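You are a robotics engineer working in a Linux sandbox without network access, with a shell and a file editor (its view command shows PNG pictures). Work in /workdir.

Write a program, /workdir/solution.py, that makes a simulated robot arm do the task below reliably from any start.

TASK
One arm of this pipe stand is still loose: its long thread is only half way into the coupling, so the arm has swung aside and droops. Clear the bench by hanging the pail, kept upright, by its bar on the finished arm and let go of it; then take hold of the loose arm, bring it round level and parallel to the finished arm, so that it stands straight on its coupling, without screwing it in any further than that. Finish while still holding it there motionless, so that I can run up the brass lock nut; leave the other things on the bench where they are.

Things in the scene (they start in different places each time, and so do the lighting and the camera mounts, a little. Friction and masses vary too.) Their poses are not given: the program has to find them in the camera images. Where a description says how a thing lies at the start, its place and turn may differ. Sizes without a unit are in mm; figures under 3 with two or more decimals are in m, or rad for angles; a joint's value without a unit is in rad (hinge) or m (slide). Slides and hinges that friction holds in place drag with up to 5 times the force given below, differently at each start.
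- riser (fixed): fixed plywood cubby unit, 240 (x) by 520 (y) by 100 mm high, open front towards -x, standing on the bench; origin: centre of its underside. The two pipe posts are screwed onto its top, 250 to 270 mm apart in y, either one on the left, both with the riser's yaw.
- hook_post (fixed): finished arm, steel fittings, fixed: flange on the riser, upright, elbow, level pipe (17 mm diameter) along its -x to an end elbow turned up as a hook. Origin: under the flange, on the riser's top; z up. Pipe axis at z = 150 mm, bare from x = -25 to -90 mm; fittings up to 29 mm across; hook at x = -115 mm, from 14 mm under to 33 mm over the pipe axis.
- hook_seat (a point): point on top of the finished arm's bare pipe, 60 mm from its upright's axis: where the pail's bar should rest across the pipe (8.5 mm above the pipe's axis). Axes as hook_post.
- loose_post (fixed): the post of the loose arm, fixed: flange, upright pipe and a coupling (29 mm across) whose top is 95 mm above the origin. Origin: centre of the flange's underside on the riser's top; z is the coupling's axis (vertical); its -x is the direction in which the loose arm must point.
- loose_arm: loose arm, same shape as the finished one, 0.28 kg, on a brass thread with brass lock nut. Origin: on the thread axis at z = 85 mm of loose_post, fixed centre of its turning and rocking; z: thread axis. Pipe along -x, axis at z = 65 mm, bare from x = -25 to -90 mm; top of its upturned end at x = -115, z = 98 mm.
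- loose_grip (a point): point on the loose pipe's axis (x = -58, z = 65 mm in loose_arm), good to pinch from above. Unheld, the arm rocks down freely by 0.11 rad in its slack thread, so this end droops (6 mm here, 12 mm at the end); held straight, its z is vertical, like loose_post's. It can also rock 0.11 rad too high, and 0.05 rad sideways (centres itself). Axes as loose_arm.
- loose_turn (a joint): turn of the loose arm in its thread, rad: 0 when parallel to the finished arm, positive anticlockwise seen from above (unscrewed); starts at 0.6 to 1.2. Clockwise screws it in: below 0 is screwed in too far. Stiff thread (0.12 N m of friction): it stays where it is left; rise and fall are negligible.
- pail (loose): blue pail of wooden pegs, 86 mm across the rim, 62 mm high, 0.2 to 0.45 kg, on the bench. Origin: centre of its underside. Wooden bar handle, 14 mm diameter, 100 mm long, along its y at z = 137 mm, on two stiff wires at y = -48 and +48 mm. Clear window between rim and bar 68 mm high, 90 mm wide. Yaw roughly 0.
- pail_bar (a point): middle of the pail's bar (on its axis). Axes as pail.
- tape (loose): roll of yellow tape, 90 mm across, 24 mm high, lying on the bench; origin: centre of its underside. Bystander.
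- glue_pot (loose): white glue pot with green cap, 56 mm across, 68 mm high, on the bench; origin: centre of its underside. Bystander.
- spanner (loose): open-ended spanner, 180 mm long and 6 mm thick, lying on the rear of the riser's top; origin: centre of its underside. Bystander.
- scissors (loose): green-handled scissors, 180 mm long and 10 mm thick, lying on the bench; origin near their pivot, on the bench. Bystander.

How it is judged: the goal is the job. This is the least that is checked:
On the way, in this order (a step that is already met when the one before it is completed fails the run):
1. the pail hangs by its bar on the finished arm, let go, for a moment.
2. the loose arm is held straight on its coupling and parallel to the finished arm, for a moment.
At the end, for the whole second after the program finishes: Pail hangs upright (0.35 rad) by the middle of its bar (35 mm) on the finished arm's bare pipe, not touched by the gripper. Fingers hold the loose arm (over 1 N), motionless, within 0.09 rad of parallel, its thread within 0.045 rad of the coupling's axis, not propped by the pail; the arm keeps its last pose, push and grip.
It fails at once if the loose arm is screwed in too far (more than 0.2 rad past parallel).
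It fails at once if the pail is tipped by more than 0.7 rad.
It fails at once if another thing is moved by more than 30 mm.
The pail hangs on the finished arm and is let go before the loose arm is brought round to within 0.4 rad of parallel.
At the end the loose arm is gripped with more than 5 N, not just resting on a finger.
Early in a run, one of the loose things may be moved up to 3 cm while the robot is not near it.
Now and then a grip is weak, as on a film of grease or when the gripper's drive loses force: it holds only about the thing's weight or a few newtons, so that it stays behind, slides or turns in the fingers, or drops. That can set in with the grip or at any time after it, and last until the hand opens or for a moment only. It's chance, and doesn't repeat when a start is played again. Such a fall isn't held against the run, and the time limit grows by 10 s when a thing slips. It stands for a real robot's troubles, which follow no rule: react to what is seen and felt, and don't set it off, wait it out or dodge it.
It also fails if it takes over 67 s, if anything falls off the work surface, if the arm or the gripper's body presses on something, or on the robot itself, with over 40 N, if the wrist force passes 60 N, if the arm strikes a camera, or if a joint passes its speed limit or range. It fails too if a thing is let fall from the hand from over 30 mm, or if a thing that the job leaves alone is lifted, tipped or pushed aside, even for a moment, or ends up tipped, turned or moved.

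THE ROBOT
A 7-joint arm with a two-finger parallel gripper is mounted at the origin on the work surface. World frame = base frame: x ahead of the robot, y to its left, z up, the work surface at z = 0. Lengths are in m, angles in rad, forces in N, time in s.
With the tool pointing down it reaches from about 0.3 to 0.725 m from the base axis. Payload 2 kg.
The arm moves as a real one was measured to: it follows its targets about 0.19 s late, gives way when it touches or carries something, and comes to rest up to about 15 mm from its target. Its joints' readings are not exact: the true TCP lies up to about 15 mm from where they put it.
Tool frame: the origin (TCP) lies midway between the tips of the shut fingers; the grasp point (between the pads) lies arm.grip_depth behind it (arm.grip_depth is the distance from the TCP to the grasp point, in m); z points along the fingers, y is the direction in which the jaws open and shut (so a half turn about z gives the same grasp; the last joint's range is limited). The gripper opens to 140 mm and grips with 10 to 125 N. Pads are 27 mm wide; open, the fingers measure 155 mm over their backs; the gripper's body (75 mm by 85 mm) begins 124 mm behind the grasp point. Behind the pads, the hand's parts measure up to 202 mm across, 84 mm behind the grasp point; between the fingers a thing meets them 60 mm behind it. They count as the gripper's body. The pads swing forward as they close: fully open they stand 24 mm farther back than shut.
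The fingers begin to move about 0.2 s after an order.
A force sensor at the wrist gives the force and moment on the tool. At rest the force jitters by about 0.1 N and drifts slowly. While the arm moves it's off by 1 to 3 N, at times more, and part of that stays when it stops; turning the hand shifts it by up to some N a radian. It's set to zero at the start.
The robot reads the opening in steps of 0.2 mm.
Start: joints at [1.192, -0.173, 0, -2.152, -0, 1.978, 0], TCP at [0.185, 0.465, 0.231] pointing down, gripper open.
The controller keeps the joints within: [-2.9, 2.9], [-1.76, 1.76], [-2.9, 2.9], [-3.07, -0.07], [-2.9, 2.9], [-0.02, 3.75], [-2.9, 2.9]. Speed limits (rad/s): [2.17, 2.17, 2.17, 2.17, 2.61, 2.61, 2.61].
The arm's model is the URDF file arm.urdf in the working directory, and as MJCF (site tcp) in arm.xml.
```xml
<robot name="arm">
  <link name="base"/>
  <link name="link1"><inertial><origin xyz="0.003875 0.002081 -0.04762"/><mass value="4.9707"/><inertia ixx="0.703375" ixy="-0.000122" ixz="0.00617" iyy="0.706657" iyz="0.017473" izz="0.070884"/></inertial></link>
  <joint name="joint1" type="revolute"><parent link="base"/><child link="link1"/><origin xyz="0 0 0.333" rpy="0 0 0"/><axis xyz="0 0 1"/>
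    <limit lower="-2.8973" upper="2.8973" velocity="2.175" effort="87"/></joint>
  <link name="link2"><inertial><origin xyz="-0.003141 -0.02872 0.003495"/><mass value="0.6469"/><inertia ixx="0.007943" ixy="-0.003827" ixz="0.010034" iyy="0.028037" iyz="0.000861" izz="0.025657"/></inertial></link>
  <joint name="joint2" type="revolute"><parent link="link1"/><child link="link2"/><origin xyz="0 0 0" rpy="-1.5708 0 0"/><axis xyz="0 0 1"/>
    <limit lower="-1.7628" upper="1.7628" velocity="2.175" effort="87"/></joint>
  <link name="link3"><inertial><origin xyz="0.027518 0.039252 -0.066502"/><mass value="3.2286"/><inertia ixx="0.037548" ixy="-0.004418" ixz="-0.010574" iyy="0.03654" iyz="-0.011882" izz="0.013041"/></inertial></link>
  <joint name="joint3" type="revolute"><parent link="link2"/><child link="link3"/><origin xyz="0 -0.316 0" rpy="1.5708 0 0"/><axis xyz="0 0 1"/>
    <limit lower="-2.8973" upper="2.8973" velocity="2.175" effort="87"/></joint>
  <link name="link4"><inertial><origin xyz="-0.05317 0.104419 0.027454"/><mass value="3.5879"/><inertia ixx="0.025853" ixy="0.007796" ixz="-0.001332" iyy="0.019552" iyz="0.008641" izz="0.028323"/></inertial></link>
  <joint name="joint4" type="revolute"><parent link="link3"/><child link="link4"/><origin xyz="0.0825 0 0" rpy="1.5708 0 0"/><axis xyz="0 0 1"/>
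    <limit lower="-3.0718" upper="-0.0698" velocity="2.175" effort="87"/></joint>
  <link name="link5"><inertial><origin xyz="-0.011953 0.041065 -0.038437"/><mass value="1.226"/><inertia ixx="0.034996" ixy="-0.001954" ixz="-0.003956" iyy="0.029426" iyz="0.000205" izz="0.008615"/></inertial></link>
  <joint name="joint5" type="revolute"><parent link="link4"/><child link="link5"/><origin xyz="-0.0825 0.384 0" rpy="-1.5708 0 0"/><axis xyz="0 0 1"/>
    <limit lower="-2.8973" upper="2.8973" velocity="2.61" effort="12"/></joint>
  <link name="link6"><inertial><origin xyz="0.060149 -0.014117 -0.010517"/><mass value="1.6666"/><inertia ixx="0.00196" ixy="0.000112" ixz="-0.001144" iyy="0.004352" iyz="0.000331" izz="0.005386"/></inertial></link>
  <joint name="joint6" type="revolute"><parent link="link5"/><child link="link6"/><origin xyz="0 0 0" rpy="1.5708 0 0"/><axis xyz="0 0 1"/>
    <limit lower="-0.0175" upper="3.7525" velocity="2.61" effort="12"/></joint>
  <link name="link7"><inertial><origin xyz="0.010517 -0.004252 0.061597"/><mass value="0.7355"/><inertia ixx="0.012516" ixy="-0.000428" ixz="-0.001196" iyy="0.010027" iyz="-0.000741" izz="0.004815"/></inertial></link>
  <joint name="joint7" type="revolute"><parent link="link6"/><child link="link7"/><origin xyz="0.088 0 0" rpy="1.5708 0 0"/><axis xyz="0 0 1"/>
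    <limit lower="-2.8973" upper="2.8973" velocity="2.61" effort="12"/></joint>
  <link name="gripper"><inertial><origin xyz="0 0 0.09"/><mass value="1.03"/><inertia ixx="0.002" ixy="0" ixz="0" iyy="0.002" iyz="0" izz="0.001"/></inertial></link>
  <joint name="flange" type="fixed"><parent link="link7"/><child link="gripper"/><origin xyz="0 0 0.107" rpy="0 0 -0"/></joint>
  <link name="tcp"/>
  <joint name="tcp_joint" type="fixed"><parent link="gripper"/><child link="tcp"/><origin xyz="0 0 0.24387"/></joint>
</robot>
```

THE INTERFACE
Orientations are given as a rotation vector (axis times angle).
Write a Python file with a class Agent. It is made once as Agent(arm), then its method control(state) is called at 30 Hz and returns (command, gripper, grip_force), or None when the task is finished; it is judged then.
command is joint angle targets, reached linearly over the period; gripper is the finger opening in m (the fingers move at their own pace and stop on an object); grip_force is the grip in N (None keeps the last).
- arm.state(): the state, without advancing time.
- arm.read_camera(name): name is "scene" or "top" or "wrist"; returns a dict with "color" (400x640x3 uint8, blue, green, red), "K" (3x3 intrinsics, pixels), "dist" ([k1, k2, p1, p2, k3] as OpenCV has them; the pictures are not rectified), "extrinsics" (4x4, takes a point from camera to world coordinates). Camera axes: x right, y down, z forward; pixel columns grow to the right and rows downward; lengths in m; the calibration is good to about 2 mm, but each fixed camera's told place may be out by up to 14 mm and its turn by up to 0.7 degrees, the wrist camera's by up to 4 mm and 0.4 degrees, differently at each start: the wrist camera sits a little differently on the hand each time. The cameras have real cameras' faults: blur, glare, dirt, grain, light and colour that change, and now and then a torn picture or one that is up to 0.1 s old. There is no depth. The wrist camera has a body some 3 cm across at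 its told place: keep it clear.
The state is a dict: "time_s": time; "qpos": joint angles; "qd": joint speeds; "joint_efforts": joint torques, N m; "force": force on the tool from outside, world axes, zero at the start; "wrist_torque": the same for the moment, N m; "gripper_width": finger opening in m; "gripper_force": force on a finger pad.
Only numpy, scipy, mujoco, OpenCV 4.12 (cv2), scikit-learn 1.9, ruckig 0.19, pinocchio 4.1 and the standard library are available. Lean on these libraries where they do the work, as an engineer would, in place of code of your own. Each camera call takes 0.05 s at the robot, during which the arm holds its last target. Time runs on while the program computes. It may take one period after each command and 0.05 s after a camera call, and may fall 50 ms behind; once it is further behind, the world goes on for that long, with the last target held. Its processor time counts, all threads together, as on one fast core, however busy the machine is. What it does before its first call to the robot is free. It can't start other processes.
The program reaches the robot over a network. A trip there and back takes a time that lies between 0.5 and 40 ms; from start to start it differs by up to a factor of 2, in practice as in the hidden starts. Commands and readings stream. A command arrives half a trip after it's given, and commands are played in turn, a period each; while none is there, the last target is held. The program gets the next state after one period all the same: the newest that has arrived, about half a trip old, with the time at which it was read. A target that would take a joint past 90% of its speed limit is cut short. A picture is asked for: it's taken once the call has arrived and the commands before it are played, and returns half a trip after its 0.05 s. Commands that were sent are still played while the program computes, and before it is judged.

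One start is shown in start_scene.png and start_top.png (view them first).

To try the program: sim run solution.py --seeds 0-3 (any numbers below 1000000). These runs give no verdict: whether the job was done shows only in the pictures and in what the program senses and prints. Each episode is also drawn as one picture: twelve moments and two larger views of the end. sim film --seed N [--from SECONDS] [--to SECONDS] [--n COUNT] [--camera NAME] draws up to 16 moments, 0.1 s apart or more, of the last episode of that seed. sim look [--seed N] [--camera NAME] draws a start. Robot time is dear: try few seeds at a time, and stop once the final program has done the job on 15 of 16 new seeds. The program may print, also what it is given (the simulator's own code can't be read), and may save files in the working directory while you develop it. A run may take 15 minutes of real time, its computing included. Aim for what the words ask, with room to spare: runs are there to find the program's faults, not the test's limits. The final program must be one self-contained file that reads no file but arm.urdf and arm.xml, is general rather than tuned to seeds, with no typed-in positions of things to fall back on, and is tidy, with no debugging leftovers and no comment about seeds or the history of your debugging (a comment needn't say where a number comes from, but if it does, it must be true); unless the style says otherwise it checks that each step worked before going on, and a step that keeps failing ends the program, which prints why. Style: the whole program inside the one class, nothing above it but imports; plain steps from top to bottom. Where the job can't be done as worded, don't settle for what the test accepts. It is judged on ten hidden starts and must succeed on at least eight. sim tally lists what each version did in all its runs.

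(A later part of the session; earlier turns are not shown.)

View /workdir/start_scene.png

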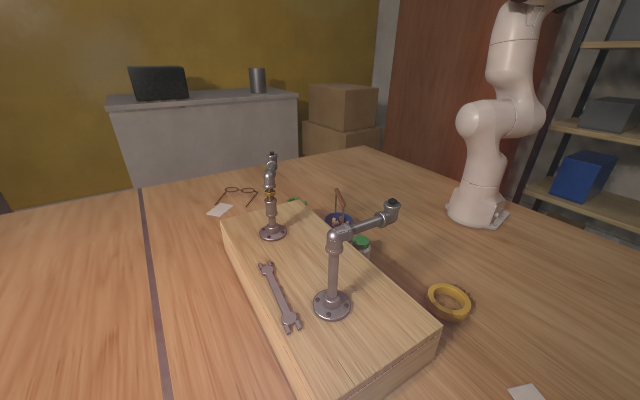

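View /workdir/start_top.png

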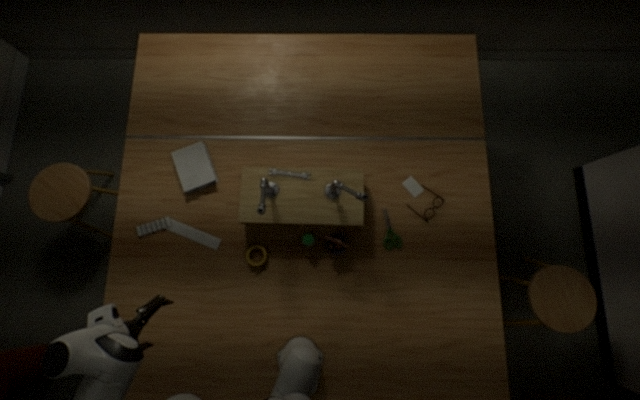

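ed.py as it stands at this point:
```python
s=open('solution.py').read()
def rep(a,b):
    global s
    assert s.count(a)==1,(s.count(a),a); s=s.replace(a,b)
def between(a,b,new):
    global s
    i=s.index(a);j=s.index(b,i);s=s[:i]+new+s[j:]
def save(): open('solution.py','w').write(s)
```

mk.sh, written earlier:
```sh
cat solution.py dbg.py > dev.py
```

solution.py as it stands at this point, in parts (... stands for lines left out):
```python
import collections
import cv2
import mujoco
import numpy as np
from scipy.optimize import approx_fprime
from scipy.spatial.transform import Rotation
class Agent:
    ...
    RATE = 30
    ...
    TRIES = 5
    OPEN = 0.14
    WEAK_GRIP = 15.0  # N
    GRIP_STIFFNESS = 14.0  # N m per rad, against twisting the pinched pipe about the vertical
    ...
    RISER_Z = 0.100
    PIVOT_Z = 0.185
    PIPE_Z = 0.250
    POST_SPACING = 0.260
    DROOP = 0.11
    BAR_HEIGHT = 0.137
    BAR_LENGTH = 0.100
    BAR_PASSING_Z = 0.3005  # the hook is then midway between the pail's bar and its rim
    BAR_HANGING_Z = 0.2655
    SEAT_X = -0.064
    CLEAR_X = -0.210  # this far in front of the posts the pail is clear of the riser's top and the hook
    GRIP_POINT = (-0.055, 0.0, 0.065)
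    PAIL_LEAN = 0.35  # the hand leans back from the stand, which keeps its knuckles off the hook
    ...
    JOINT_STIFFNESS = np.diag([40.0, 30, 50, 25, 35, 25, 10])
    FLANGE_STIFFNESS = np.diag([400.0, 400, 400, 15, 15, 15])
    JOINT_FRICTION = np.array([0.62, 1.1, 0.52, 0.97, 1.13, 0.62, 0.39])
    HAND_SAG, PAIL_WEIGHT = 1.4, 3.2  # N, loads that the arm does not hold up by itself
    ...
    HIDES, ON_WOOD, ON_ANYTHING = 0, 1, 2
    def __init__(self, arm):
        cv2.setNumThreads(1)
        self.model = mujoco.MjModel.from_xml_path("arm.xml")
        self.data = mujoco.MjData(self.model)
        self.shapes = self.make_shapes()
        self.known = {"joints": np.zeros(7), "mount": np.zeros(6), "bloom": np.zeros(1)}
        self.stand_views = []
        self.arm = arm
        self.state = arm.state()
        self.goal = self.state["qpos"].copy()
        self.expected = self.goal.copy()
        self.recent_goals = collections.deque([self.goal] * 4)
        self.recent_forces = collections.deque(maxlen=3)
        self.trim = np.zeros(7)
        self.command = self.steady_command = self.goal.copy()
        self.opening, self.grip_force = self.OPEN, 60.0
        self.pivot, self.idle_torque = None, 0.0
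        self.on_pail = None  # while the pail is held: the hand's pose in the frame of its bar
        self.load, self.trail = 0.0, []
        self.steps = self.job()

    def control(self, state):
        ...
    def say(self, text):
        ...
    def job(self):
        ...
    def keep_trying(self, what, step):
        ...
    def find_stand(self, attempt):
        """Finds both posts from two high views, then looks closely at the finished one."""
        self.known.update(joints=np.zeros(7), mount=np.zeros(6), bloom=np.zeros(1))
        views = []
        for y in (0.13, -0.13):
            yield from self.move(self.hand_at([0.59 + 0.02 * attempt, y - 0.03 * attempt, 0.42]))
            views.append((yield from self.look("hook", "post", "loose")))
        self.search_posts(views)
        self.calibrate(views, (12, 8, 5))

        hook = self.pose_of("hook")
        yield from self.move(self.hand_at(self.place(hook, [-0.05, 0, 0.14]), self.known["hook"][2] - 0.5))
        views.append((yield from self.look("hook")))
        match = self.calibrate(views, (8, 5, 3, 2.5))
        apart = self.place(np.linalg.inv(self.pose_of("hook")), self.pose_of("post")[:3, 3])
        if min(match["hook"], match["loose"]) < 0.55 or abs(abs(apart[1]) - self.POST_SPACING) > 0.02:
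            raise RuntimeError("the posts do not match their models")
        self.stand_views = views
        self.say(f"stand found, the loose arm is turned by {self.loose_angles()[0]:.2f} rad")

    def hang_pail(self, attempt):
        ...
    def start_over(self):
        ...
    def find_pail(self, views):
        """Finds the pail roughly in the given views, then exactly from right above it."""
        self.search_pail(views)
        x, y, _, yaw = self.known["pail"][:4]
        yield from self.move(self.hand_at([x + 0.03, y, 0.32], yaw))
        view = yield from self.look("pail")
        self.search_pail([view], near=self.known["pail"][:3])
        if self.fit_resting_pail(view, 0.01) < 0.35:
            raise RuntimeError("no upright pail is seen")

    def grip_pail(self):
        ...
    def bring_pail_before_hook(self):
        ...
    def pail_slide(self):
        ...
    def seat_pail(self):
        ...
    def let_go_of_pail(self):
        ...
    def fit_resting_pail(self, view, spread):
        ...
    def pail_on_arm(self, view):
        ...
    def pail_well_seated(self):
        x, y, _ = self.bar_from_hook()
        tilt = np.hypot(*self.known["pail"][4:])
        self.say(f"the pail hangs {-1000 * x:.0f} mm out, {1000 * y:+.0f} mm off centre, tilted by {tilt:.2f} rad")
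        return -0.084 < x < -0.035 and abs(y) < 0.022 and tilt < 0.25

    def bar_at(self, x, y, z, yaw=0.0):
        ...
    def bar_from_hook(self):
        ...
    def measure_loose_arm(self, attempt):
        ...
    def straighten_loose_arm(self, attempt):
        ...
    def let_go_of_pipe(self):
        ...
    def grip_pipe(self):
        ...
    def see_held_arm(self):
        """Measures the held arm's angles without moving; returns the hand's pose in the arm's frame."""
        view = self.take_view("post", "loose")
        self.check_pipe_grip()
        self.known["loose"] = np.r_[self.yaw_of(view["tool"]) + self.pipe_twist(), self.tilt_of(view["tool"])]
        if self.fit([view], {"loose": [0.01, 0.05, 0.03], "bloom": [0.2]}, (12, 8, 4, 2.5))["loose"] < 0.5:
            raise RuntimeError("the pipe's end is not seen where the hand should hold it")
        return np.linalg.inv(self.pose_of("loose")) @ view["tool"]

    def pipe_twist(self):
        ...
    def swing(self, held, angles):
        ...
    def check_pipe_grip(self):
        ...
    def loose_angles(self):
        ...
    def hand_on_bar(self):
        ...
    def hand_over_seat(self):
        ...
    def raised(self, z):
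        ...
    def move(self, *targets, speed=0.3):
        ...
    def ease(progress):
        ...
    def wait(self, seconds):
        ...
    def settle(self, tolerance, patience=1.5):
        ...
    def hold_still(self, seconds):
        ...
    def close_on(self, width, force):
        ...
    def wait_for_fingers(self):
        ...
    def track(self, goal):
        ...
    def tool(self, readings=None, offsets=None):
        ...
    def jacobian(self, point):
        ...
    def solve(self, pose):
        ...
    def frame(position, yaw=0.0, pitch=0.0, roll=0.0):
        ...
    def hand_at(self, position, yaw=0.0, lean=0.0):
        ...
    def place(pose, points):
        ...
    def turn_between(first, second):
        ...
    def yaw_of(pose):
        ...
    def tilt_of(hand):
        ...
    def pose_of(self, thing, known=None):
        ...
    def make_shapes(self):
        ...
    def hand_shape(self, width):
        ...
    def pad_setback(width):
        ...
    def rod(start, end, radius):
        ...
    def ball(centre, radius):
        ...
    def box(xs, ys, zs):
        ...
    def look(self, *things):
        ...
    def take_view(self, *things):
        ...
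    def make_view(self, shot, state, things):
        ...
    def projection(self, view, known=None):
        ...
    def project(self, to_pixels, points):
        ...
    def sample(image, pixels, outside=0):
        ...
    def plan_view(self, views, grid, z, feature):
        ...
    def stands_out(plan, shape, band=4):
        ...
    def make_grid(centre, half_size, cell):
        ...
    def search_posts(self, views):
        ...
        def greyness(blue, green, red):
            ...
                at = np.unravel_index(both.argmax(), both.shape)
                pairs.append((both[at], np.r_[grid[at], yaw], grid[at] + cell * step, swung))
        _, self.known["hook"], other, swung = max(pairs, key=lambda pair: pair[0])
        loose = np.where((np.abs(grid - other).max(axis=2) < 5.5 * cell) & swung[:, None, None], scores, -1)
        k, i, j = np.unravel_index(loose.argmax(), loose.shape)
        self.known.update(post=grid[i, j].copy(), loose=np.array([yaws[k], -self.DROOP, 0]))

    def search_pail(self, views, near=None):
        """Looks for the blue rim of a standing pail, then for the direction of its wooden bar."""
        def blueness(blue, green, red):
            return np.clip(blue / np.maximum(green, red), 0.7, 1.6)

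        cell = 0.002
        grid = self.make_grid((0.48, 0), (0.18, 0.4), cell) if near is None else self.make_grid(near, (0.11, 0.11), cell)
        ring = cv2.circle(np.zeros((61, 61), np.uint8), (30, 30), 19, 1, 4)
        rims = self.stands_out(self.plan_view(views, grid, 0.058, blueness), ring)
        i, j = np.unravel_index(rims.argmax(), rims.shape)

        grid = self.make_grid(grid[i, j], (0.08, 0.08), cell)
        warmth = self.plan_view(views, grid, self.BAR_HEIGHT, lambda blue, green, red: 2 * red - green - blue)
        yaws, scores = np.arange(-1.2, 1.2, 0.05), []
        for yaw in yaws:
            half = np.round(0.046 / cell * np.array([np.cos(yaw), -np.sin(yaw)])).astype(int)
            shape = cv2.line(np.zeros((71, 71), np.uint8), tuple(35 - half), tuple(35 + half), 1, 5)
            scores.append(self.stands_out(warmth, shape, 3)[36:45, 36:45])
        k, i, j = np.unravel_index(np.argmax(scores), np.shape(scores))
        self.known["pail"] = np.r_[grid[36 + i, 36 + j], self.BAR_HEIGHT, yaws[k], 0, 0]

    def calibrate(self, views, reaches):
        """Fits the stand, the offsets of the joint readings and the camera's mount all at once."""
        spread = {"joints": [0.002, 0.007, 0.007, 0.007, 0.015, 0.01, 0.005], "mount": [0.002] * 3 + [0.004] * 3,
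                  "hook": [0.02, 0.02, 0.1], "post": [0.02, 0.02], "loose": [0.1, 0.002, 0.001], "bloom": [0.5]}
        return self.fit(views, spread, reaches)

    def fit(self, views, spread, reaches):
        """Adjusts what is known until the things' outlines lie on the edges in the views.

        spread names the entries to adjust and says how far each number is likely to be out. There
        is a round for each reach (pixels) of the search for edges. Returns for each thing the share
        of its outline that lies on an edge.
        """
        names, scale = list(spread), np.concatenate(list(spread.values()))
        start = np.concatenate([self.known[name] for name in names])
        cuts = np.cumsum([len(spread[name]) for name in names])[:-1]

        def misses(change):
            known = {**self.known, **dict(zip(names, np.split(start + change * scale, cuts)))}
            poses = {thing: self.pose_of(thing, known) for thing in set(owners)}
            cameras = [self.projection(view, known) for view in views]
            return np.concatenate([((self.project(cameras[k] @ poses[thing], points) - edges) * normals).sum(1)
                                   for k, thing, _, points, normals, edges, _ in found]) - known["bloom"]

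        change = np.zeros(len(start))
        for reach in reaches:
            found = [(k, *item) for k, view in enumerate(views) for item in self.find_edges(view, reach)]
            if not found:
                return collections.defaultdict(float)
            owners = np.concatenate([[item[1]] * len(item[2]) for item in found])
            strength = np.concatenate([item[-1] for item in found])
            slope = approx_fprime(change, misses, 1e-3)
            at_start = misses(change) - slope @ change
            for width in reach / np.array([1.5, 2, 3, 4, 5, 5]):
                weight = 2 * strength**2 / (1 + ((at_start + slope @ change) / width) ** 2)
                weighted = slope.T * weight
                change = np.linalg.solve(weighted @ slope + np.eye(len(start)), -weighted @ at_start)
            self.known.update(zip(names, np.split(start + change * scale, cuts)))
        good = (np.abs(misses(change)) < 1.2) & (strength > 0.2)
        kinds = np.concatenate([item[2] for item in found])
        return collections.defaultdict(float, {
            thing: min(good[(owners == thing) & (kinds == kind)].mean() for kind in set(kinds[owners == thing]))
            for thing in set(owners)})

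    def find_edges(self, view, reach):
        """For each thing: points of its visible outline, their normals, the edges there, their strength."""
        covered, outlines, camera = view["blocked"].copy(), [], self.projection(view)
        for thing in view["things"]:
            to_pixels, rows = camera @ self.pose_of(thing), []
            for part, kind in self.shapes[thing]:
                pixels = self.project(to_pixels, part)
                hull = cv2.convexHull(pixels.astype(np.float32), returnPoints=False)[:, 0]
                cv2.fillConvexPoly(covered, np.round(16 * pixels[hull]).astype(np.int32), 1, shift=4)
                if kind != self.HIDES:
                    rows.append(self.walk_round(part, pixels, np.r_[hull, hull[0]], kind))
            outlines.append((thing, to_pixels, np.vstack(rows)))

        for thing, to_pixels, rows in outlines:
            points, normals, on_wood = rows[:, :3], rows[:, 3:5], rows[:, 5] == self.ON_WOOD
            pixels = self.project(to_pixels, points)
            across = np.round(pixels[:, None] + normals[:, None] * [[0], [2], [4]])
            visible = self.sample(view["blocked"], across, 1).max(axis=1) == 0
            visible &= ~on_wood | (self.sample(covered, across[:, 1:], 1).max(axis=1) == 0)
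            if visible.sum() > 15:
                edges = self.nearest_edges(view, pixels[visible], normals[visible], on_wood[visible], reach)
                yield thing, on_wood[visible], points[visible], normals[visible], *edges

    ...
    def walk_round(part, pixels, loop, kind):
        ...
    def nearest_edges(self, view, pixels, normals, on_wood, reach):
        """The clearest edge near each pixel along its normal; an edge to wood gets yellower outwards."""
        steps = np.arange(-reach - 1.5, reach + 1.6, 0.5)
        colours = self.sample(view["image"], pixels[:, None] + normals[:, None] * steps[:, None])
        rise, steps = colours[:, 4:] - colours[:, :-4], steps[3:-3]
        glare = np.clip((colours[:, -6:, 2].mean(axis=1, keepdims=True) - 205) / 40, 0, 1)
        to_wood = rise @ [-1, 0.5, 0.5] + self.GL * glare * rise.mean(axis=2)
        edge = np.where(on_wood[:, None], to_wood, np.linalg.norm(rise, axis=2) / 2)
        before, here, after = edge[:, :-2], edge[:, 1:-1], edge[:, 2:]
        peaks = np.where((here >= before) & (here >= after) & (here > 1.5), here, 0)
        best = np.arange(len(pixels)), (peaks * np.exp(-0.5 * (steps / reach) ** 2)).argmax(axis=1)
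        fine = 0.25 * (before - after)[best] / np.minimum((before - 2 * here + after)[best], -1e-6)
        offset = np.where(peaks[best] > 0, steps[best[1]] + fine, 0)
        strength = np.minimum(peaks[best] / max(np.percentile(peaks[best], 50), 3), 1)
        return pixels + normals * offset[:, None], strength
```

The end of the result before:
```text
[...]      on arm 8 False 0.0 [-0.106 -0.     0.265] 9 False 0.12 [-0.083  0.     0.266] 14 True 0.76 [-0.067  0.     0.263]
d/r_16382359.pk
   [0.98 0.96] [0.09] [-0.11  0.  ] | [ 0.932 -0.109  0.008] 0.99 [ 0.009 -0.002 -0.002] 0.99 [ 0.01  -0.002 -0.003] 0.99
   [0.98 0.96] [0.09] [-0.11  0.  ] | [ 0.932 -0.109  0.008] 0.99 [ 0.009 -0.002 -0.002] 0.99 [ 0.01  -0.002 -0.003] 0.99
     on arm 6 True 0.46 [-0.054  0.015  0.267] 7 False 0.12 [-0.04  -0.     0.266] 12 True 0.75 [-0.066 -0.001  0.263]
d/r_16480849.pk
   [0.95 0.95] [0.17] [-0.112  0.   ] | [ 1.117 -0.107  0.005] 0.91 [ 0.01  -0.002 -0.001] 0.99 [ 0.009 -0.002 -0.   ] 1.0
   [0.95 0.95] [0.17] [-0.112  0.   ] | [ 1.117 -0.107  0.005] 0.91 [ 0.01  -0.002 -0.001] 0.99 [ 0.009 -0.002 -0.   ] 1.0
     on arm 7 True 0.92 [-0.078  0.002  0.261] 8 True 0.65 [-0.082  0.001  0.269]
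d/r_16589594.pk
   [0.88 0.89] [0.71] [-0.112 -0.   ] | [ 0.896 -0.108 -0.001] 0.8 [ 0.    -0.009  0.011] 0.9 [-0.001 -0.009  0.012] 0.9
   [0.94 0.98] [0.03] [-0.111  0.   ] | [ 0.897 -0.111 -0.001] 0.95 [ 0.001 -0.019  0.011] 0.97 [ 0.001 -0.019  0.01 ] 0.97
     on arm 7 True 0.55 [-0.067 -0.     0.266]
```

```bash
cd /workdir; python3 - <<'E'
from ed import *
rep(', "bloom": np.zeros(1)}','}');rep(", bloom=np.zeros(1)","");rep(', "bloom": [0.5]','');rep(' - known["bloom"]','');rep(', "bloom": [0.2]','')
rep("    GL=.5\n","");rep("self.GL *","0.5 *");rep("-0.084 < x < -0.035","-0.079 < x < -0.04")
rep('''        """The clearest edge near each pixel along its normal; an edge to wood gets yellower outwards."""''','''        """The clearest edge near each pixel along its normal, and its strength.

        An edge to wood gets yellower outwards; where glare bleaches the wood, brighter counts too.
        """''')
rep('''"""For each thing: points of its visible outline, their normals, the edges there, their strength."""''','''"""For each thing, along its visible outline: kinds, points, normals, the edges there, their strength."""''')
rep("""Returns for each thing the share
        of its outline that lies on an edge.""","""Returns for each thing the share
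        of its outline that lies on an edge (for the pail, the lower of the bar's and the rim's).""")
between("    def search_pail(","        ring = cv2","""    def search_pail(self, views, centre, half_size):
        \"\"\"Looks for the blue rim of a standing pail, then for the direction of its wooden bar.\"\"\"
        def blueness(blue, green, red):
            return np.clip(blue / np.maximum(green, red), 0.7, 1.6)

        cell = 0.002
        grid = self.make_grid(centre, half_size, cell)
""")
rep("self.search_pail(views)\n","in_front = (self.known[\"hook\"][:2] + self.known[\"post\"]) / 2 - [0.24, 0]\n        self.search_pail(views, in_front, (0.16, 0.38))\n")
rep('self.search_pail([view], near=self.known["pail"][:3])','self.search_pail([view], (x, y), (0.11, 0.11))')
rep("""        self.known = {"joints\"""","""        # What has been measured. Added as they are found: hook (x, y, yaw), post (x, y),
        # loose (yaw, pitch, roll) and pail (the bar's x, y, z, yaw, pitch, roll).
        self.known = {"joints\"""")
rep("        self.pivot, self.idle_torque = None, 0.0\n","        self.pivot, self.idle_torque = None, 0.0  # the pivot is set while the loose arm is held\n")
rep("        self.load, self.trail = 0.0, []\n","        self.load, self.trail = 0.0, []  # the trail is the way back to where the pail was gripped\n")
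save()
E
sh mk.sh; sed -n 1,345p solution.py; i=22; for m in pipe high; do (cat dev.py; sed "s/@@/$m/" inj.py) > inj_$m.py; sim run inj_$m.py --seeds $i | cut -c1-170; i=24; done
```

```text
import collections

import cv2
import mujoco
import numpy as np
from scipy.optimize import approx_fprime
from scipy.spatial.transform import Rotation


class Agent:
    """Hangs the pail on the finished arm, then holds the loose arm straight and parallel to it.

    All looking is done with the wrist camera: a coarse search finds each thing, then the outline
    of its model is fitted to the pictures. The stand also serves to calibrate the joint readings
    and the camera's mount. The steps are generators that yield once per control period; a step
    that finds it has not worked raises RuntimeError.
    """

    RATE = 30
    TRIES = 5
    OPEN = 0.14
    WEAK_GRIP = 15.0  # N
    GRIP_STIFFNESS = 14.0  # N m per rad, against twisting the pinched pipe about the vertical

    # The things, in m and rad. Both pipe arms have their origin at the height of the thread's pivot.
    RISER_Z = 0.100
    PIVOT_Z = 0.185
    PIPE_Z = 0.250
    POST_SPACING = 0.260
    DROOP = 0.11
    BAR_HEIGHT = 0.137
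    BAR_LENGTH = 0.100
    BAR_PASSING_Z = 0.3005  # the hook is then midway between the pail's bar and its rim
    BAR_HANGING_Z = 0.2655
    SEAT_X = -0.064
    CLEAR_X = -0.210  # this far in front of the posts the pail is clear of the riser's top and the hook
    GRIP_POINT = (-0.055, 0.0, 0.065)
    PAIL_LEAN = 0.35  # the hand leans back from the stand, which keeps its knuckles off the hook

    # The arm's spring to its target (at the joints and at the flange) and its dry friction.
    JOINT_STIFFNESS = np.diag([40.0, 30, 50, 25, 35, 25, 10])
    FLANGE_STIFFNESS = np.diag([400.0, 400, 400, 15, 15, 15])
    JOINT_FRICTION = np.array([0.62, 1.1, 0.52, 0.97, 1.13, 0.62, 0.39])
    HAND_SAG, PAIL_WEIGHT = 1.4, 3.2  # N, loads that the arm does not hold up by itself

    # How a part takes part in an outline: only hiding others, by an edge to wood, or by any edge.
    HIDES, ON_WOOD, ON_ANYTHING = 0, 1, 2

    def __init__(self, arm):
        cv2.setNumThreads(1)
        self.model = mujoco.MjModel.from_xml_path("arm.xml")
        self.data = mujoco.MjData(self.model)
        self.shapes = self.make_shapes()
        # What has been measured. Added as they are found: hook (x, y, yaw), post (x, y),
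        # loose (yaw, pitch, roll) and pail (the bar's x, y, z, yaw, pitch, roll).
        self.known = {"joints": np.zeros(7), "mount": np.zeros(6)}
        self.stand_views = []
        self.arm = arm
        self.state = arm.state()
        self.goal = self.state["qpos"].copy()
        self.expected = self.goal.copy()
        self.recent_goals = collections.deque([self.goal] * 4)
        self.recent_forces = collections.deque(maxlen=3)
        self.trim = np.zeros(7)
        self.command = self.steady_command = self.goal.copy()
        self.opening, self.grip_force = self.OPEN, 60.0
        self.pivot, self.idle_torque = None, 0.0  # the pivot is set while the loose arm is held
        self.on_pail = None  # while the pail is held: the hand's pose in the frame of its bar
        self.load, self.trail = 0.0, []  # the trail is the way back to where the pail was gripped
        self.steps = self.job()

    def control(self, state):
        self.state = state
        try:
            next(self.steps)
        except StopIteration:
            return None
        except RuntimeError as trouble:
            self.say(f"giving up: {trouble}")
            return None
        return self.command, self.opening, self.grip_force

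    def say(self, text):
        print(f"{self.state['time_s']:5.1f} s  {text}")

    # ------------------------------------------------------------------ the job

    def job(self):
        yield from self.keep_trying("finding the stand", self.find_stand)
        yield from self.keep_trying("hanging the pail", self.hang_pail)
        yield from self.keep_trying("measuring the loose arm", self.measure_loose_arm)
        yield from self.keep_trying("straightening the loose arm", self.straighten_loose_arm)
        self.say("the pail hangs, and the loose arm is held straight and parallel")

    def keep_trying(self, what, step):
        for attempt in range(self.TRIES):
            try:
                return (yield from step(attempt))
            except RuntimeError as trouble:
                self.say(f"{what}: {trouble}")
        raise RuntimeError(f"{what} failed {self.TRIES} times")

    def find_stand(self, attempt):
        """Finds both posts from two high views, then looks closely at the finished one."""
        self.known.update(joints=np.zeros(7), mount=np.zeros(6))
        views = []
        for y in (0.13, -0.13):
            yield from self.move(self.hand_at([0.59 + 0.02 * attempt, y - 0.03 * attempt, 0.42]))
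            views.append((yield from self.look("hook", "post", "loose")))
        self.search_posts(views)
        self.calibrate(views, (12, 8, 5))

        hook = self.pose_of("hook")
        yield from self.move(self.hand_at(self.place(hook, [-0.05, 0, 0.14]), self.known["hook"][2] - 0.5))
        views.append((yield from self.look("hook")))
        match = self.calibrate(views, (8, 5, 3, 2.5))
        apart = self.place(np.linalg.inv(self.pose_of("hook")), self.pose_of("post")[:3, 3])
        if min(match["hook"], match["loose"]) < 0.55 or abs(abs(apart[1]) - self.POST_SPACING) > 0.02:
            raise RuntimeError("the posts do not match their models")
        self.stand_views = views
        self.say(f"stand found, the loose arm is turned by {self.loose_angles()[0]:.2f} rad")

    def hang_pail(self, attempt):
        """Takes the pail by the ends of its bar, threads it over the hook and lets it go."""
        views = (yield from self.start_over()) if attempt else self.stand_views[:2]
        on_the_arm = attempt > 0 and self.pail_on_arm(views[-1])
        if on_the_arm and self.pail_well_seated():
            return
        if not on_the_arm:
            yield from self.find_pail(views)
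        yield from self.grip_pail()
        if not on_the_arm:
            yield from self.bring_pail_before_hook()
        yield from self.seat_pail()

        yield from self.move(self.raised(0.32), self.hand_over_seat())
        if not (self.pail_on_arm((yield from self.look("pail"))) and self.pail_well_seated()):
            raise RuntimeError("the pail is not seen hanging on the bare pipe")

    def start_over(self):
        """Sets the pail down if it is still in the hand; returns fresh views of the hook and the bench."""
        if self.on_pail is not None and (yield from self.pail_slide()) is not None:
            while self.trail:
                yield from self.track(self.trail.pop())
            yield from self.wait(0.3)
        yield from self.let_go_of_pail()
        over_bench = self.hand_at([self.known["hook"][0] - 0.2, self.tool()[1, 3], 0.36])
        yield from self.move(self.frame([-0.04, 0, 0]) @ self.raised(0.33), over_bench)
        bench_view = yield from self.look("pail")
        yield from self.move(self.hand_over_seat())
        return [bench_view, (yield from self.look("pail"))]

    def find_pail(self, views):
        """Finds the pail roughly in the given views, then exactly from right above it."""
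        in_front = (self.known["hook"][:2] + self.known["post"]) / 2 - [0.24, 0]
        self.search_pail(views, in_front, (0.16, 0.38))
        x, y, _, yaw = self.known["pail"][:4]
        yield from self.move(self.hand_at([x + 0.03, y, 0.32], yaw))
        view = yield from self.look("pail")
        self.search_pail([view], (x, y), (0.11, 0.11))
        if self.fit_resting_pail(view, 0.01) < 0.35:
            raise RuntimeError("no upright pail is seen")

    def grip_pail(self):
        """Comes in from the robot's side and closes on the ends of the bar."""
        self.opening = 0.128
        yield from self.move(self.frame([-0.045, 0, 0.06]) @ self.hand_on_bar())
        if self.fit_resting_pail((yield from self.look("pail")), 0.01) < 0.25:
            raise RuntimeError("the pail is no longer where it was seen")
        yield from self.move(self.hand_on_bar(), speed=0.09)
        yield from self.settle(0.002)
        yield from self.close_on(self.BAR_LENGTH, force=60)
        if abs(self.state["gripper_width"] - self.BAR_LENGTH) > 0.008:
            raise RuntimeError("the fingers did not close on the ends of the bar")

        view = yield from self.look("pail")
        self.fit_resting_pail(view, 0.003)
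        self.on_pail = np.linalg.inv(self.frame(self.known["pail"][:3], self.known["pail"][3])) @ view["tool"]
        self.load, self.trail = self.PAIL_WEIGHT, []

    def bring_pail_before_hook(self):
        """Draws the pail from under the riser's edge, carries it over and checks how it sits in the hand."""
        x, y, z = self.bar_from_hook()
        yaw = self.known["pail"][3] - self.known["hook"][2]
        clear_x, carrying_z = min(x, self.CLEAR_X), z + 0.105
        drawing_out = [self.bar_at(x, y, z + 0.01, yaw), self.bar_at(clear_x, y, z + 0.01, yaw)]
        carrying = [self.bar_at(clear_x, y, carrying_z, yaw), self.bar_at(self.CLEAR_X, 0, carrying_z),
                    self.bar_at(self.CLEAR_X, 0, self.BAR_PASSING_Z)]
        for way, speed in ((drawing_out, 0.12), (carrying, 0.2)):
            for _ in self.move(*(bar @ self.on_pail for bar in way), speed=speed):
                yield
                if self.state["gripper_force"] < self.WEAK_GRIP:
                    raise RuntimeError("the grip on the pail is weak")

        slid = yield from self.pail_slide()
        if slid is None or abs(slid) > 0.012:
            raise RuntimeError("the pail has slid in the fingers")
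        self.on_pail = self.frame([0, 0, slid]) @ self.on_pail
        if abs(slid) > 0.003:
            yield from self.move(carrying[-1] @ self.on_pail)
            slid = yield from self.pail_slide()
            if slid is None or abs(slid) > 0.002:
                raise RuntimeError("the pail keeps sliding in the fingers")

    def pail_slide(self):
        """How far the pail has slid down in the fingers, or None if it is not seen there."""
        view = yield from self.look("pail")
        gripped = view["tool"] @ np.linalg.inv(self.on_pail)
        self.known["pail"] = np.r_[gripped[:3, 3], self.yaw_of(gripped), 0, 0]
        match = self.fit([view], {"pail": [0.0005, 0.001, 0.01, 0.03, 0.1, 0.02]}, (20, 14, 8, 4, 2.5))["pail"]
        return gripped[2, 3] - self.known["pail"][2] if match > 0.35 else None

    def seat_pail(self):
        """Passes the bar over the hook, lowers it on the pipe and lets go."""
        yield from self.move(self.bar_at(self.SEAT_X, 0, self.BAR_PASSING_Z) @ self.on_pail, speed=0.11)
        self.load = 0.0
        yield from self.move(self.bar_at(self.SEAT_X, 0, self.BAR_HANGING_Z - 0.001) @ self.on_pail, speed=0.05)
        yield from self.wait(0.4)
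        yield from self.let_go_of_pail()

    def let_go_of_pail(self):
        self.on_pail, self.load, self.opening = None, 0.0, self.OPEN
        yield from self.wait_for_fingers()

    def fit_resting_pail(self, view, spread):
        """Fits the pail, upright and at the height that is known for it; returns how well it matches."""
        return self.fit([view], {"pail": [spread, spread, 0.0002, 0.1, 0.001, 0.005]}, (8, 5, 3, 2.5))["pail"]

    def pail_on_arm(self, view):
        """Whether the pail is seen with its bar somewhere on the finished arm."""
        fits = []
        for x in np.arange(-0.105, -0.035, 0.01):
            self.known["pail"] = np.r_[self.bar_at(x, 0, self.BAR_HANGING_Z)[:3, 3], self.known["hook"][2], 0, 0]
            match = self.fit([view], {"pail": [0.005, 0.01, 0.002, 0.15, 0.003, 0.1]}, (12, 8, 4, 2.5))["pail"]
            fits.append((match, self.known["pail"]))
        match, self.known["pail"] = max(fits, key=lambda fit: fit[0])
        return match > 0.42

    def pail_well_seated(self):
        x, y, _ = self.bar_from_hook()
        tilt = np.hypot(*self.known["pail"][4:])
        self.say(f"the pail hangs {-1000 * x:.0f} mm out, {1000 * y:+.0f} mm off centre, tilted by {tilt:.2f} rad")
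        return -0.079 < x < -0.04 and abs(y) < 0.022 and tilt < 0.25

    def bar_at(self, x, y, z, yaw=0.0):
        """A pose of the bar: x, y and yaw count from the finished arm's post, z from the bench."""
        return self.pose_of("hook") @ self.frame([x, y, z - self.PIVOT_Z], yaw)

    def bar_from_hook(self):
        return self.place(np.linalg.inv(self.bar_at(0, 0, 0)), self.known["pail"][:3])

    def measure_loose_arm(self, attempt):
        """Looks at the loose arm with the hand turned as it will be at the end and at the start."""
        views = list(self.stand_views)
        for yaw in (self.known["hook"][2], self.known["loose"][0]):
            above = self.place(self.frame(self.pose_of("post")[:3, 3], yaw), [-0.045, 0.01 * attempt, 0.13])
            yield from self.move(self.hand_at(above, yaw))
            views.append((yield from self.look("post", "loose")))
        if self.calibrate(views, (6, 4, 2.5))["loose"] < 0.55:
            raise RuntimeError("the loose arm does not match its model")
        self.stand_views = views

    def straighten_loose_arm(self, attempt):
        """Pinches the pipe, levels it, turns it parallel and checks that it stays so."""
        if attempt:
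            yield from self.let_go_of_pipe()
        held = yield from self.grip_pipe()

        parallel = self.known["hook"][2]
        yield from self.swing(held, [self.known["loose"][0], 0, 0])
        yield from self.swing(held, [parallel, 0, 0])
        # The thread's drag twists the pipe in the fingers: turn on by that much, then take the strain off.
        yield from self.wait(0.2)
        yield from self.swing(held, [parallel - 0.8 * self.pipe_twist(), 0, 0])

        now_held = held
        for _ in range(3):
            yield from self.swing(now_held, [parallel, 0, 0])
            yield from self.wait(0.5)
            yield from self.hold_still(0.4)
            now_held = self.see_held_arm()
            if np.linalg.norm(self.turn_between(held, now_held)) > 0.04:
                raise RuntimeError("the pipe has slipped in the fingers")
            turn, pitch, roll = self.loose_angles()
            self.say(f"loose arm: turn {turn:+.3f}, pitch {pitch:+.3f}, roll {roll:+.3f} rad")
            if abs(turn) < 0.03 and np.hypot(pitch, roll) < 0.012:
                break
        if abs(turn) > 0.05 or np.hypot(pitch, roll) > 0.025:
            raise RuntimeError("the arm does not come straight")

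        yield from self.hold_still(0.5)
        self.see_held_arm()
        if abs(self.loose_angles()[1] - pitch) > 0.005:
            raise RuntimeError("the arm does not stay still in the fingers")

    def let_go_of_pipe(self):
        """Opens the fingers and sees where the loose arm has come to rest."""
        self.pivot, self.opening = None, 0.08
        yield from self.wait_for_fingers()
        view = yield from self.look("post", "loose")
        for lag in (0, 0.15, -0.15, 0.3):
            self.known["loose"] = np.array([self.yaw_of(view["tool"]) + lag, -self.DROOP, 0])
            if self.fit([view], {"loose": [0.2, 0.005, 0.003]}, (16, 10, 5, 2.5))["loose"] > 0.55:
                return
        raise RuntimeError("the loose arm is not seen between the fingers")

    def grip_pipe(self):
        self.opening = 0.07
        on_pipe = self.frame(self.GRIP_POINT, roll=np.pi) @ self.frame([0, 0, self.arm.grip_depth])
        yield from self.move(self.pose_of("loose") @ on_pipe, speed=0.12)
        yield from self.settle(0.0008)
        self.idle_torque = self.state["wrist_torque"][2]
        yield from self.close_on(0.017, force=90)
        self.pivot = self.pose_of("post")[:3, 3]
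        return self.see_held_arm()

    def see_held_arm(self):
        """Measures the held arm's angles without moving; returns the hand's pose in the arm's frame."""
        view = self.take_view("post", "loose")
        self.check_pipe_grip()
        self.known["loose"] = np.r_[self.yaw_of(view["tool"]) + self.pipe_twist(), self.tilt_of(view["tool"])]
        if self.fit([view], {"loose": [0.01, 0.05, 0.03]}, (12, 8, 4, 2.5))["loose"] < 0.5:
            raise RuntimeError("the pipe's end is not seen where the hand should hold it")
        return np.linalg.inv(self.pose_of("loose")) @ view["tool"]

    def pipe_twist(self):
        """How far the torque on the hand twists the pipe against the fingers."""
        return np.clip((self.state["wrist_torque"][2] - self.idle_torque) / self.GRIP_STIFFNESS, -0.05, 0.05)

    def swing(self, held, angles):
        """Moves the hand round the thread's pivot until the arm has this yaw, pitch and roll."""
        start = Rotation.from_matrix((self.tool(self.goal) @ np.linalg.inv(held))[:3, :3]).as_euler("ZYX")
        change = np.array(angles) - start
        seconds = 0.5 + np.linalg.norm(change * [2.2, 5, 5])
        for share in self.ease(np.linspace(0, 1, round(seconds * self.RATE))):
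            yield from self.track(self.solve(self.frame(self.pivot, *(start + share * change)) @ held))
            self.check_pipe_grip()

    def check_pipe_grip(self):
        if not 0.008 < self.state["gripper_width"] < 0.021:
            raise RuntimeError("the bare pipe is not between the fingers")
        if self.state["gripper_force"] < self.WEAK_GRIP:
            raise RuntimeError("the grip is weak")

    def loose_angles(self):
seed 22: ran (47.72 s, 0.57 s of it while the program computed)
  peaks (forces smoothed over 0.04 s; joint_speed as a share of its limit): {'wrist_N': 7.45, 'joint_speed': 0.71}
  printed:
      4.7 s     fit [0, 1] {'post': 1.0, 'hook': 0.96, 'loose': 0.89}  cpu 0.07
      6.4 s     fit [0, 1, 2] {'post': 1.0, 'hook': 0.96, 'loose': 0.91} joints=[-0.0003  0.008   0.003   0.0004  0.0239 -0.0019 -0.0035] mount=[-0.0015 -0.001  -0.0024 -
      6.4 s  stand found, the loose arm is turned by 1.12 rad
      8.1 s     fit [3] {'pail': 0.71} pail=[ 0.4705 -0.0759  0.1371 -0.0478  0.0004 -0.0013] cpu 0.02
      9.7 s     fit [4] {'pail': 0.61} pail=[ 0.4729 -0.0761  0.1371 -0.0515  0.0015 -0.0029] cpu 0.02
     12.3 s     fit [5] {'pail': 0.53} pail=[ 0.4731 -0.0766  0.137  -0.0513  0.0025 -0.0036] cpu 0.03
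     15.0 s     fit [6] {'pail': 0.85} pail=[ 0.4938 -0.1565  0.303   0.0392  0.0176 -0.0066] cpu 0.03
     16.2 s  INJECT pipe
     16.9 s  hanging the pail: the pail has slipped out of the fingers
     21.2 s     fit [8] {'pail': 0.13} pail=[ 0.6013 -0.1502  0.2644 -0.0732  0.0005 -0.0891] cpu 0.02
     21.2 s     fit [8] {'pail': 0.34} pail=[ 0.6135 -0.1581  0.2578 -0.0656 -0.0088  0.0878] cpu 0.02
     21.2 s     fit [8] {'pail': 0.61} pail=[ 0.6176 -0.1527  0.2684  0.0381  0.01    0.0112] cpu 0.02
     21.2 s     fit [8] {'pail': 0.61} pail=[ 0.6176 -0.1527  0.2683  0.0382  0.0102  0.011 ] cpu 0.02
     21.2 s     fit [8] {'pail': 0.06} pail=[ 0.6322 -0.1437  0.2656  0.0228 -0.0001 -0.094 ] cpu 0.02
     21.2 s     fit [8] {'pail': 0.07} pail=[ 0.644  -0.1521  0.2638  0.0808 -0.0001 -0.0627] cpu 0.02
     21.2 s     fit [8] {'pail': 0.17} pail=[ 0.6558 -0.1433  0.2639  0.026   0.0005 -0.0883] cpu 0.02
     21.2 s  the pail hangs 84 mm out, +1 mm off centre, tilted by 0.02 rad
     23.0 s     fit [9] {'pail': 0.38} pail=[ 0.6173 -0.1537  0.2683  0.0605  0.0102  0.014 ] cpu 0.02
     25.7 s     fit [10] {'pail': 0.39} pail=[ 0.6182 -0.1572  0.2682  0.0567  0.0101  0.0149] cpu 0.04
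     30.5 s     fit [11] {'pail': 0.05} pail=[ 0.6016 -0.1601  0.2676  0.0915 -0.0017  0.0845] cpu 0.02
     30.5 s     fit [11] {'pail': 0.19} pail=[ 0.6078 -0.1541  0.2667  0.0681 -0.0021 -0.1609] cpu 0.02
     30.5 s     fit [11] {'pail': 0.16} pail=[ 0.6205 -0.1455  0.2664  0.0699  0.0023 -0.1505] cpu 0.03
     30.5 s     fit [11] {'pail': 0.14} pail=[ 0.6284 -0.1539  0.263   0.0009 -0.0002  0.028 ] cpu 0.03
     30.5 s     fit [11] {'pail': 0.64} pail=[ 0.6386 -0.1501  0.2652  0.0029  0.0055 -0.0265] cpu 0.03
     30.5 s     fit [11] {'pail': 0.62} pail=[ 0.6386 -0.1501  0.2651  0.0024  0.0056 -0.0272] cpu 0.02
     30.5 s     fit [11] {'pail': 0.18} pail=[ 0.6529 -0.1418  0.2659 -0.031  -0.0007 -0.139 ] cpu 0.02
     30.5 s  the pail hangs 63 mm out, +3 mm off centre, tilted by 0.03 rad
     34.7 s     fit [0, 1, 2, 12, 13] {'post': 0.99, 'hook': 0.96, 'loose': 0.97} joints=[-0.0003  0.0071  0.0071 -0.0046  0.0218  0.001  -0.0026] mount=[-0.0015 -0.0008 
     37.9 s     fit [14] {'loose': 0.9} loose=[ 1.1588 -0.1069 -0.0003] cpu 0.05
     44.2 s     fit [15] {'loose': 0.96} loose=[ 0.0466 -0.0144 -0.0079] cpu 0.02
     44.2 s  loose arm: turn +0.008, pitch -0.014, roll -0.008 rad
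     45.8 s     fit [16] {'loose': 0.97} loose=[ 0.05   -0.0024 -0.0069] cpu 0.02
     45.8 s  loose arm: turn +0.012, pitch -0.002, roll -0.007 rad
     46.3 s     fit [17] {'loose': 0.97} loose=[ 0.0498 -0.0028 -0.0065] cpu 0.02
     46.3 s  the pail hangs, and the loose arm is held straight and parallel
     46.3 s  force [-0.0296  0.522  -0.0528] grip 91.4 width 0.0123
    saved d/r_16841476.pk
seed 22 drawn, picture: /workdir/pics/film_17_22.png
1 run
seed 24: ran (52.45 s, 0.83 s of it while the program computed)
  peaks (forces smoothed over 0.04 s; joint_speed as a share of its limit): {'wrist_N': 4.31, 'joint_speed': 0.71}
  printed:
      4.7 s     fit [0, 1] {'hook': 0.93, 'post': 0.78, 'loose': 0.95}  cpu 0.09
      6.6 s     fit [0, 1, 2] {'hook': 0.94, 'post': 0.79, 'loose': 0.98} joints=[-0.0003 -0.001  -0.0026 -0.0055  0.0226 -0.0044 -0.0034] mount=[ 0.0013  0.0009  0.003  
      6.6 s  stand found, the loose arm is turned by 1.04 rad
      8.6 s     fit [3] {'pail': 0.72} pail=[ 0.3952  0.2093  0.137   0.2196 -0.0006  0.0006] cpu 0.01
     10.5 s     fit [4] {'pail': 0.93} pail=[0.3946 0.2102 0.1368 0.2241 0.0002 0.0021] cpu 0.02
     13.2 s     fit [5] {'pail': 0.5} pail=[ 0.3954  0.209   0.1366  0.2208  0.0008 -0.0007] cpu 0.02
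     15.5 s  INJECT high
     15.9 s     fit [6] {'pail': 0.5} pail=[0.4422 0.1696 0.2918 0.0017 0.0274 0.0072] cpu 0.02
     15.9 s  hanging the pail: the pail has slid in the fingers
     16.0 s     fit [7] {'pail': 0.13} pail=[ 0.4404  0.1707  0.2961 -0.0798  0.0721  0.0617] cpu 0.03
     20.2 s     fit [9] {'pail': 0.13} pail=[ 0.5449  0.1723  0.2651 -0.1441  0.0005 -0.028 ] cpu 0.02
     20.2 s     fit [9] {'pail': 0.12} pail=[ 0.5514  0.1744  0.2656  0.0191  0.001  -0.0254] cpu 0.02
     20.2 s     fit [9] {'pail': 0.14} pail=[ 0.5654  0.1589  0.2651 -0.0304 -0.0001  0.2185] cpu 0.02
     20.2 s     fit [9] {'pail': 0.15} pail=[0.5737 0.1608 0.2653 0.1001 0.0028 0.1018] cpu 0.02
     20.2 s     fit [9] {'pail': 0.13} pail=[0.5886 0.1471 0.2658 0.1885 0.0001 0.3117] cpu 0.02
     20.2 s     fit [9] {'pail': 0.13} pail=[ 0.5958  0.1626  0.2665 -0.0459 -0.0032  0.1314] cpu 0.02
     20.2 s     fit [9] {'pail': 0.14} pail=[ 0.6034  0.1743  0.2695 -0.0124  0.0046 -0.0723] cpu 0.02
     22.0 s     fit [10] {'pail': 0.72} pail=[ 0.4548  0.1683  0.137  -0.5254 -0.0004 -0.0004] cpu 0.02
     23.6 s     fit [11] {'pail': 0.82} pail=[ 0.4551  0.169   0.1369 -0.526   0.0003 -0.0036] cpu 0.02
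     26.3 s     fit [12] {'pail': 0.6} pail=[ 0.4559  0.17    0.1367 -0.5211  0.0012 -0.0039] cpu 0.02
     29.3 s     fit [13] {'pail': 0.5} pail=[ 0.4414  0.169   0.302  -0.0183  0.029   0.0033] cpu 0.02
     35.1 s     fit [14] {'pail': 0.04} pail=[ 0.5461  0.1717  0.2664 -0.1267  0.0008 -0.0722] cpu 0.02
     35.1 s     fit [14] {'pail': 0.11} pail=[ 0.5529  0.1738  0.2654  0.0651 -0.0001  0.0403] cpu 0.02
     35.1 s     fit [14] {'pail': 0.23} pail=[ 0.5684  0.1807  0.2671 -0.0055  0.0026 -0.073 ] cpu 0.02
     35.1 s     fit [14] {'pail': 0.74} pail=[ 0.585   0.1683  0.2605 -0.0062  0.003   0.0128] cpu 0.02
     35.1 s     fit [14] {'pail': 0.73} pail=[ 0.585   0.1684  0.2604 -0.0153  0.0038  0.0102] cpu 0.02
     35.1 s     fit [14] {'pail': 0.73} pail=[ 0.5851  0.1684  0.2602 -0.0152  0.0038  0.0103] cpu 0.02
     35.1 s     fit [14] {'pail': 0.25} pail=[ 0.5977  0.1707  0.2665 -0.0399 -0.0015 -0.0326] cpu 0.02
     35.1 s  the pail hangs 64 mm out, -1 mm off centre, tilted by 0.01 rad
     39.0 s     fit [0, 1, 2, 15, 16] {'hook': 0.93, 'post': 0.79, 'loose': 0.98} joints=[-0.0003 -0.006  -0.0083 -0.011   0.0202 -0.0021 -0.0024] mount=[ 0.0007  0.0004 
     42.8 s     fit [17] {'loose': 0.95} loose=[ 1.027  -0.1056 -0.0007] cpu 0.02
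     48.9 s     fit [18] {'loose': 0.91} loose=[-0.005  -0.012  -0.0035] cpu 0.02
     48.9 s  loose arm: turn +0.007, pitch -0.012, roll -0.003 rad
     50.5 s     fit [19] {'loose': 0.92} loose=[-0.0039 -0.0025 -0.0026] cpu 0.02
     50.5 s  loose arm: turn +0.009, pitch -0.003, roll -0.003 rad
     51.0 s     fit [20] {'loose': 0.92} loose=[-0.0038 -0.0025 -0.0028] cpu 0.04
     51.0 s  the pail hangs, and the loose arm is held straight and parallel
     51.0 s  force [ 0.8349  1.1247 -0.4475] grip 88.6 width 0.0129
    saved d/r_16973592.pk
seed 24 drawn, picture: /workdir/pics/film_18_24.png
1 run
```

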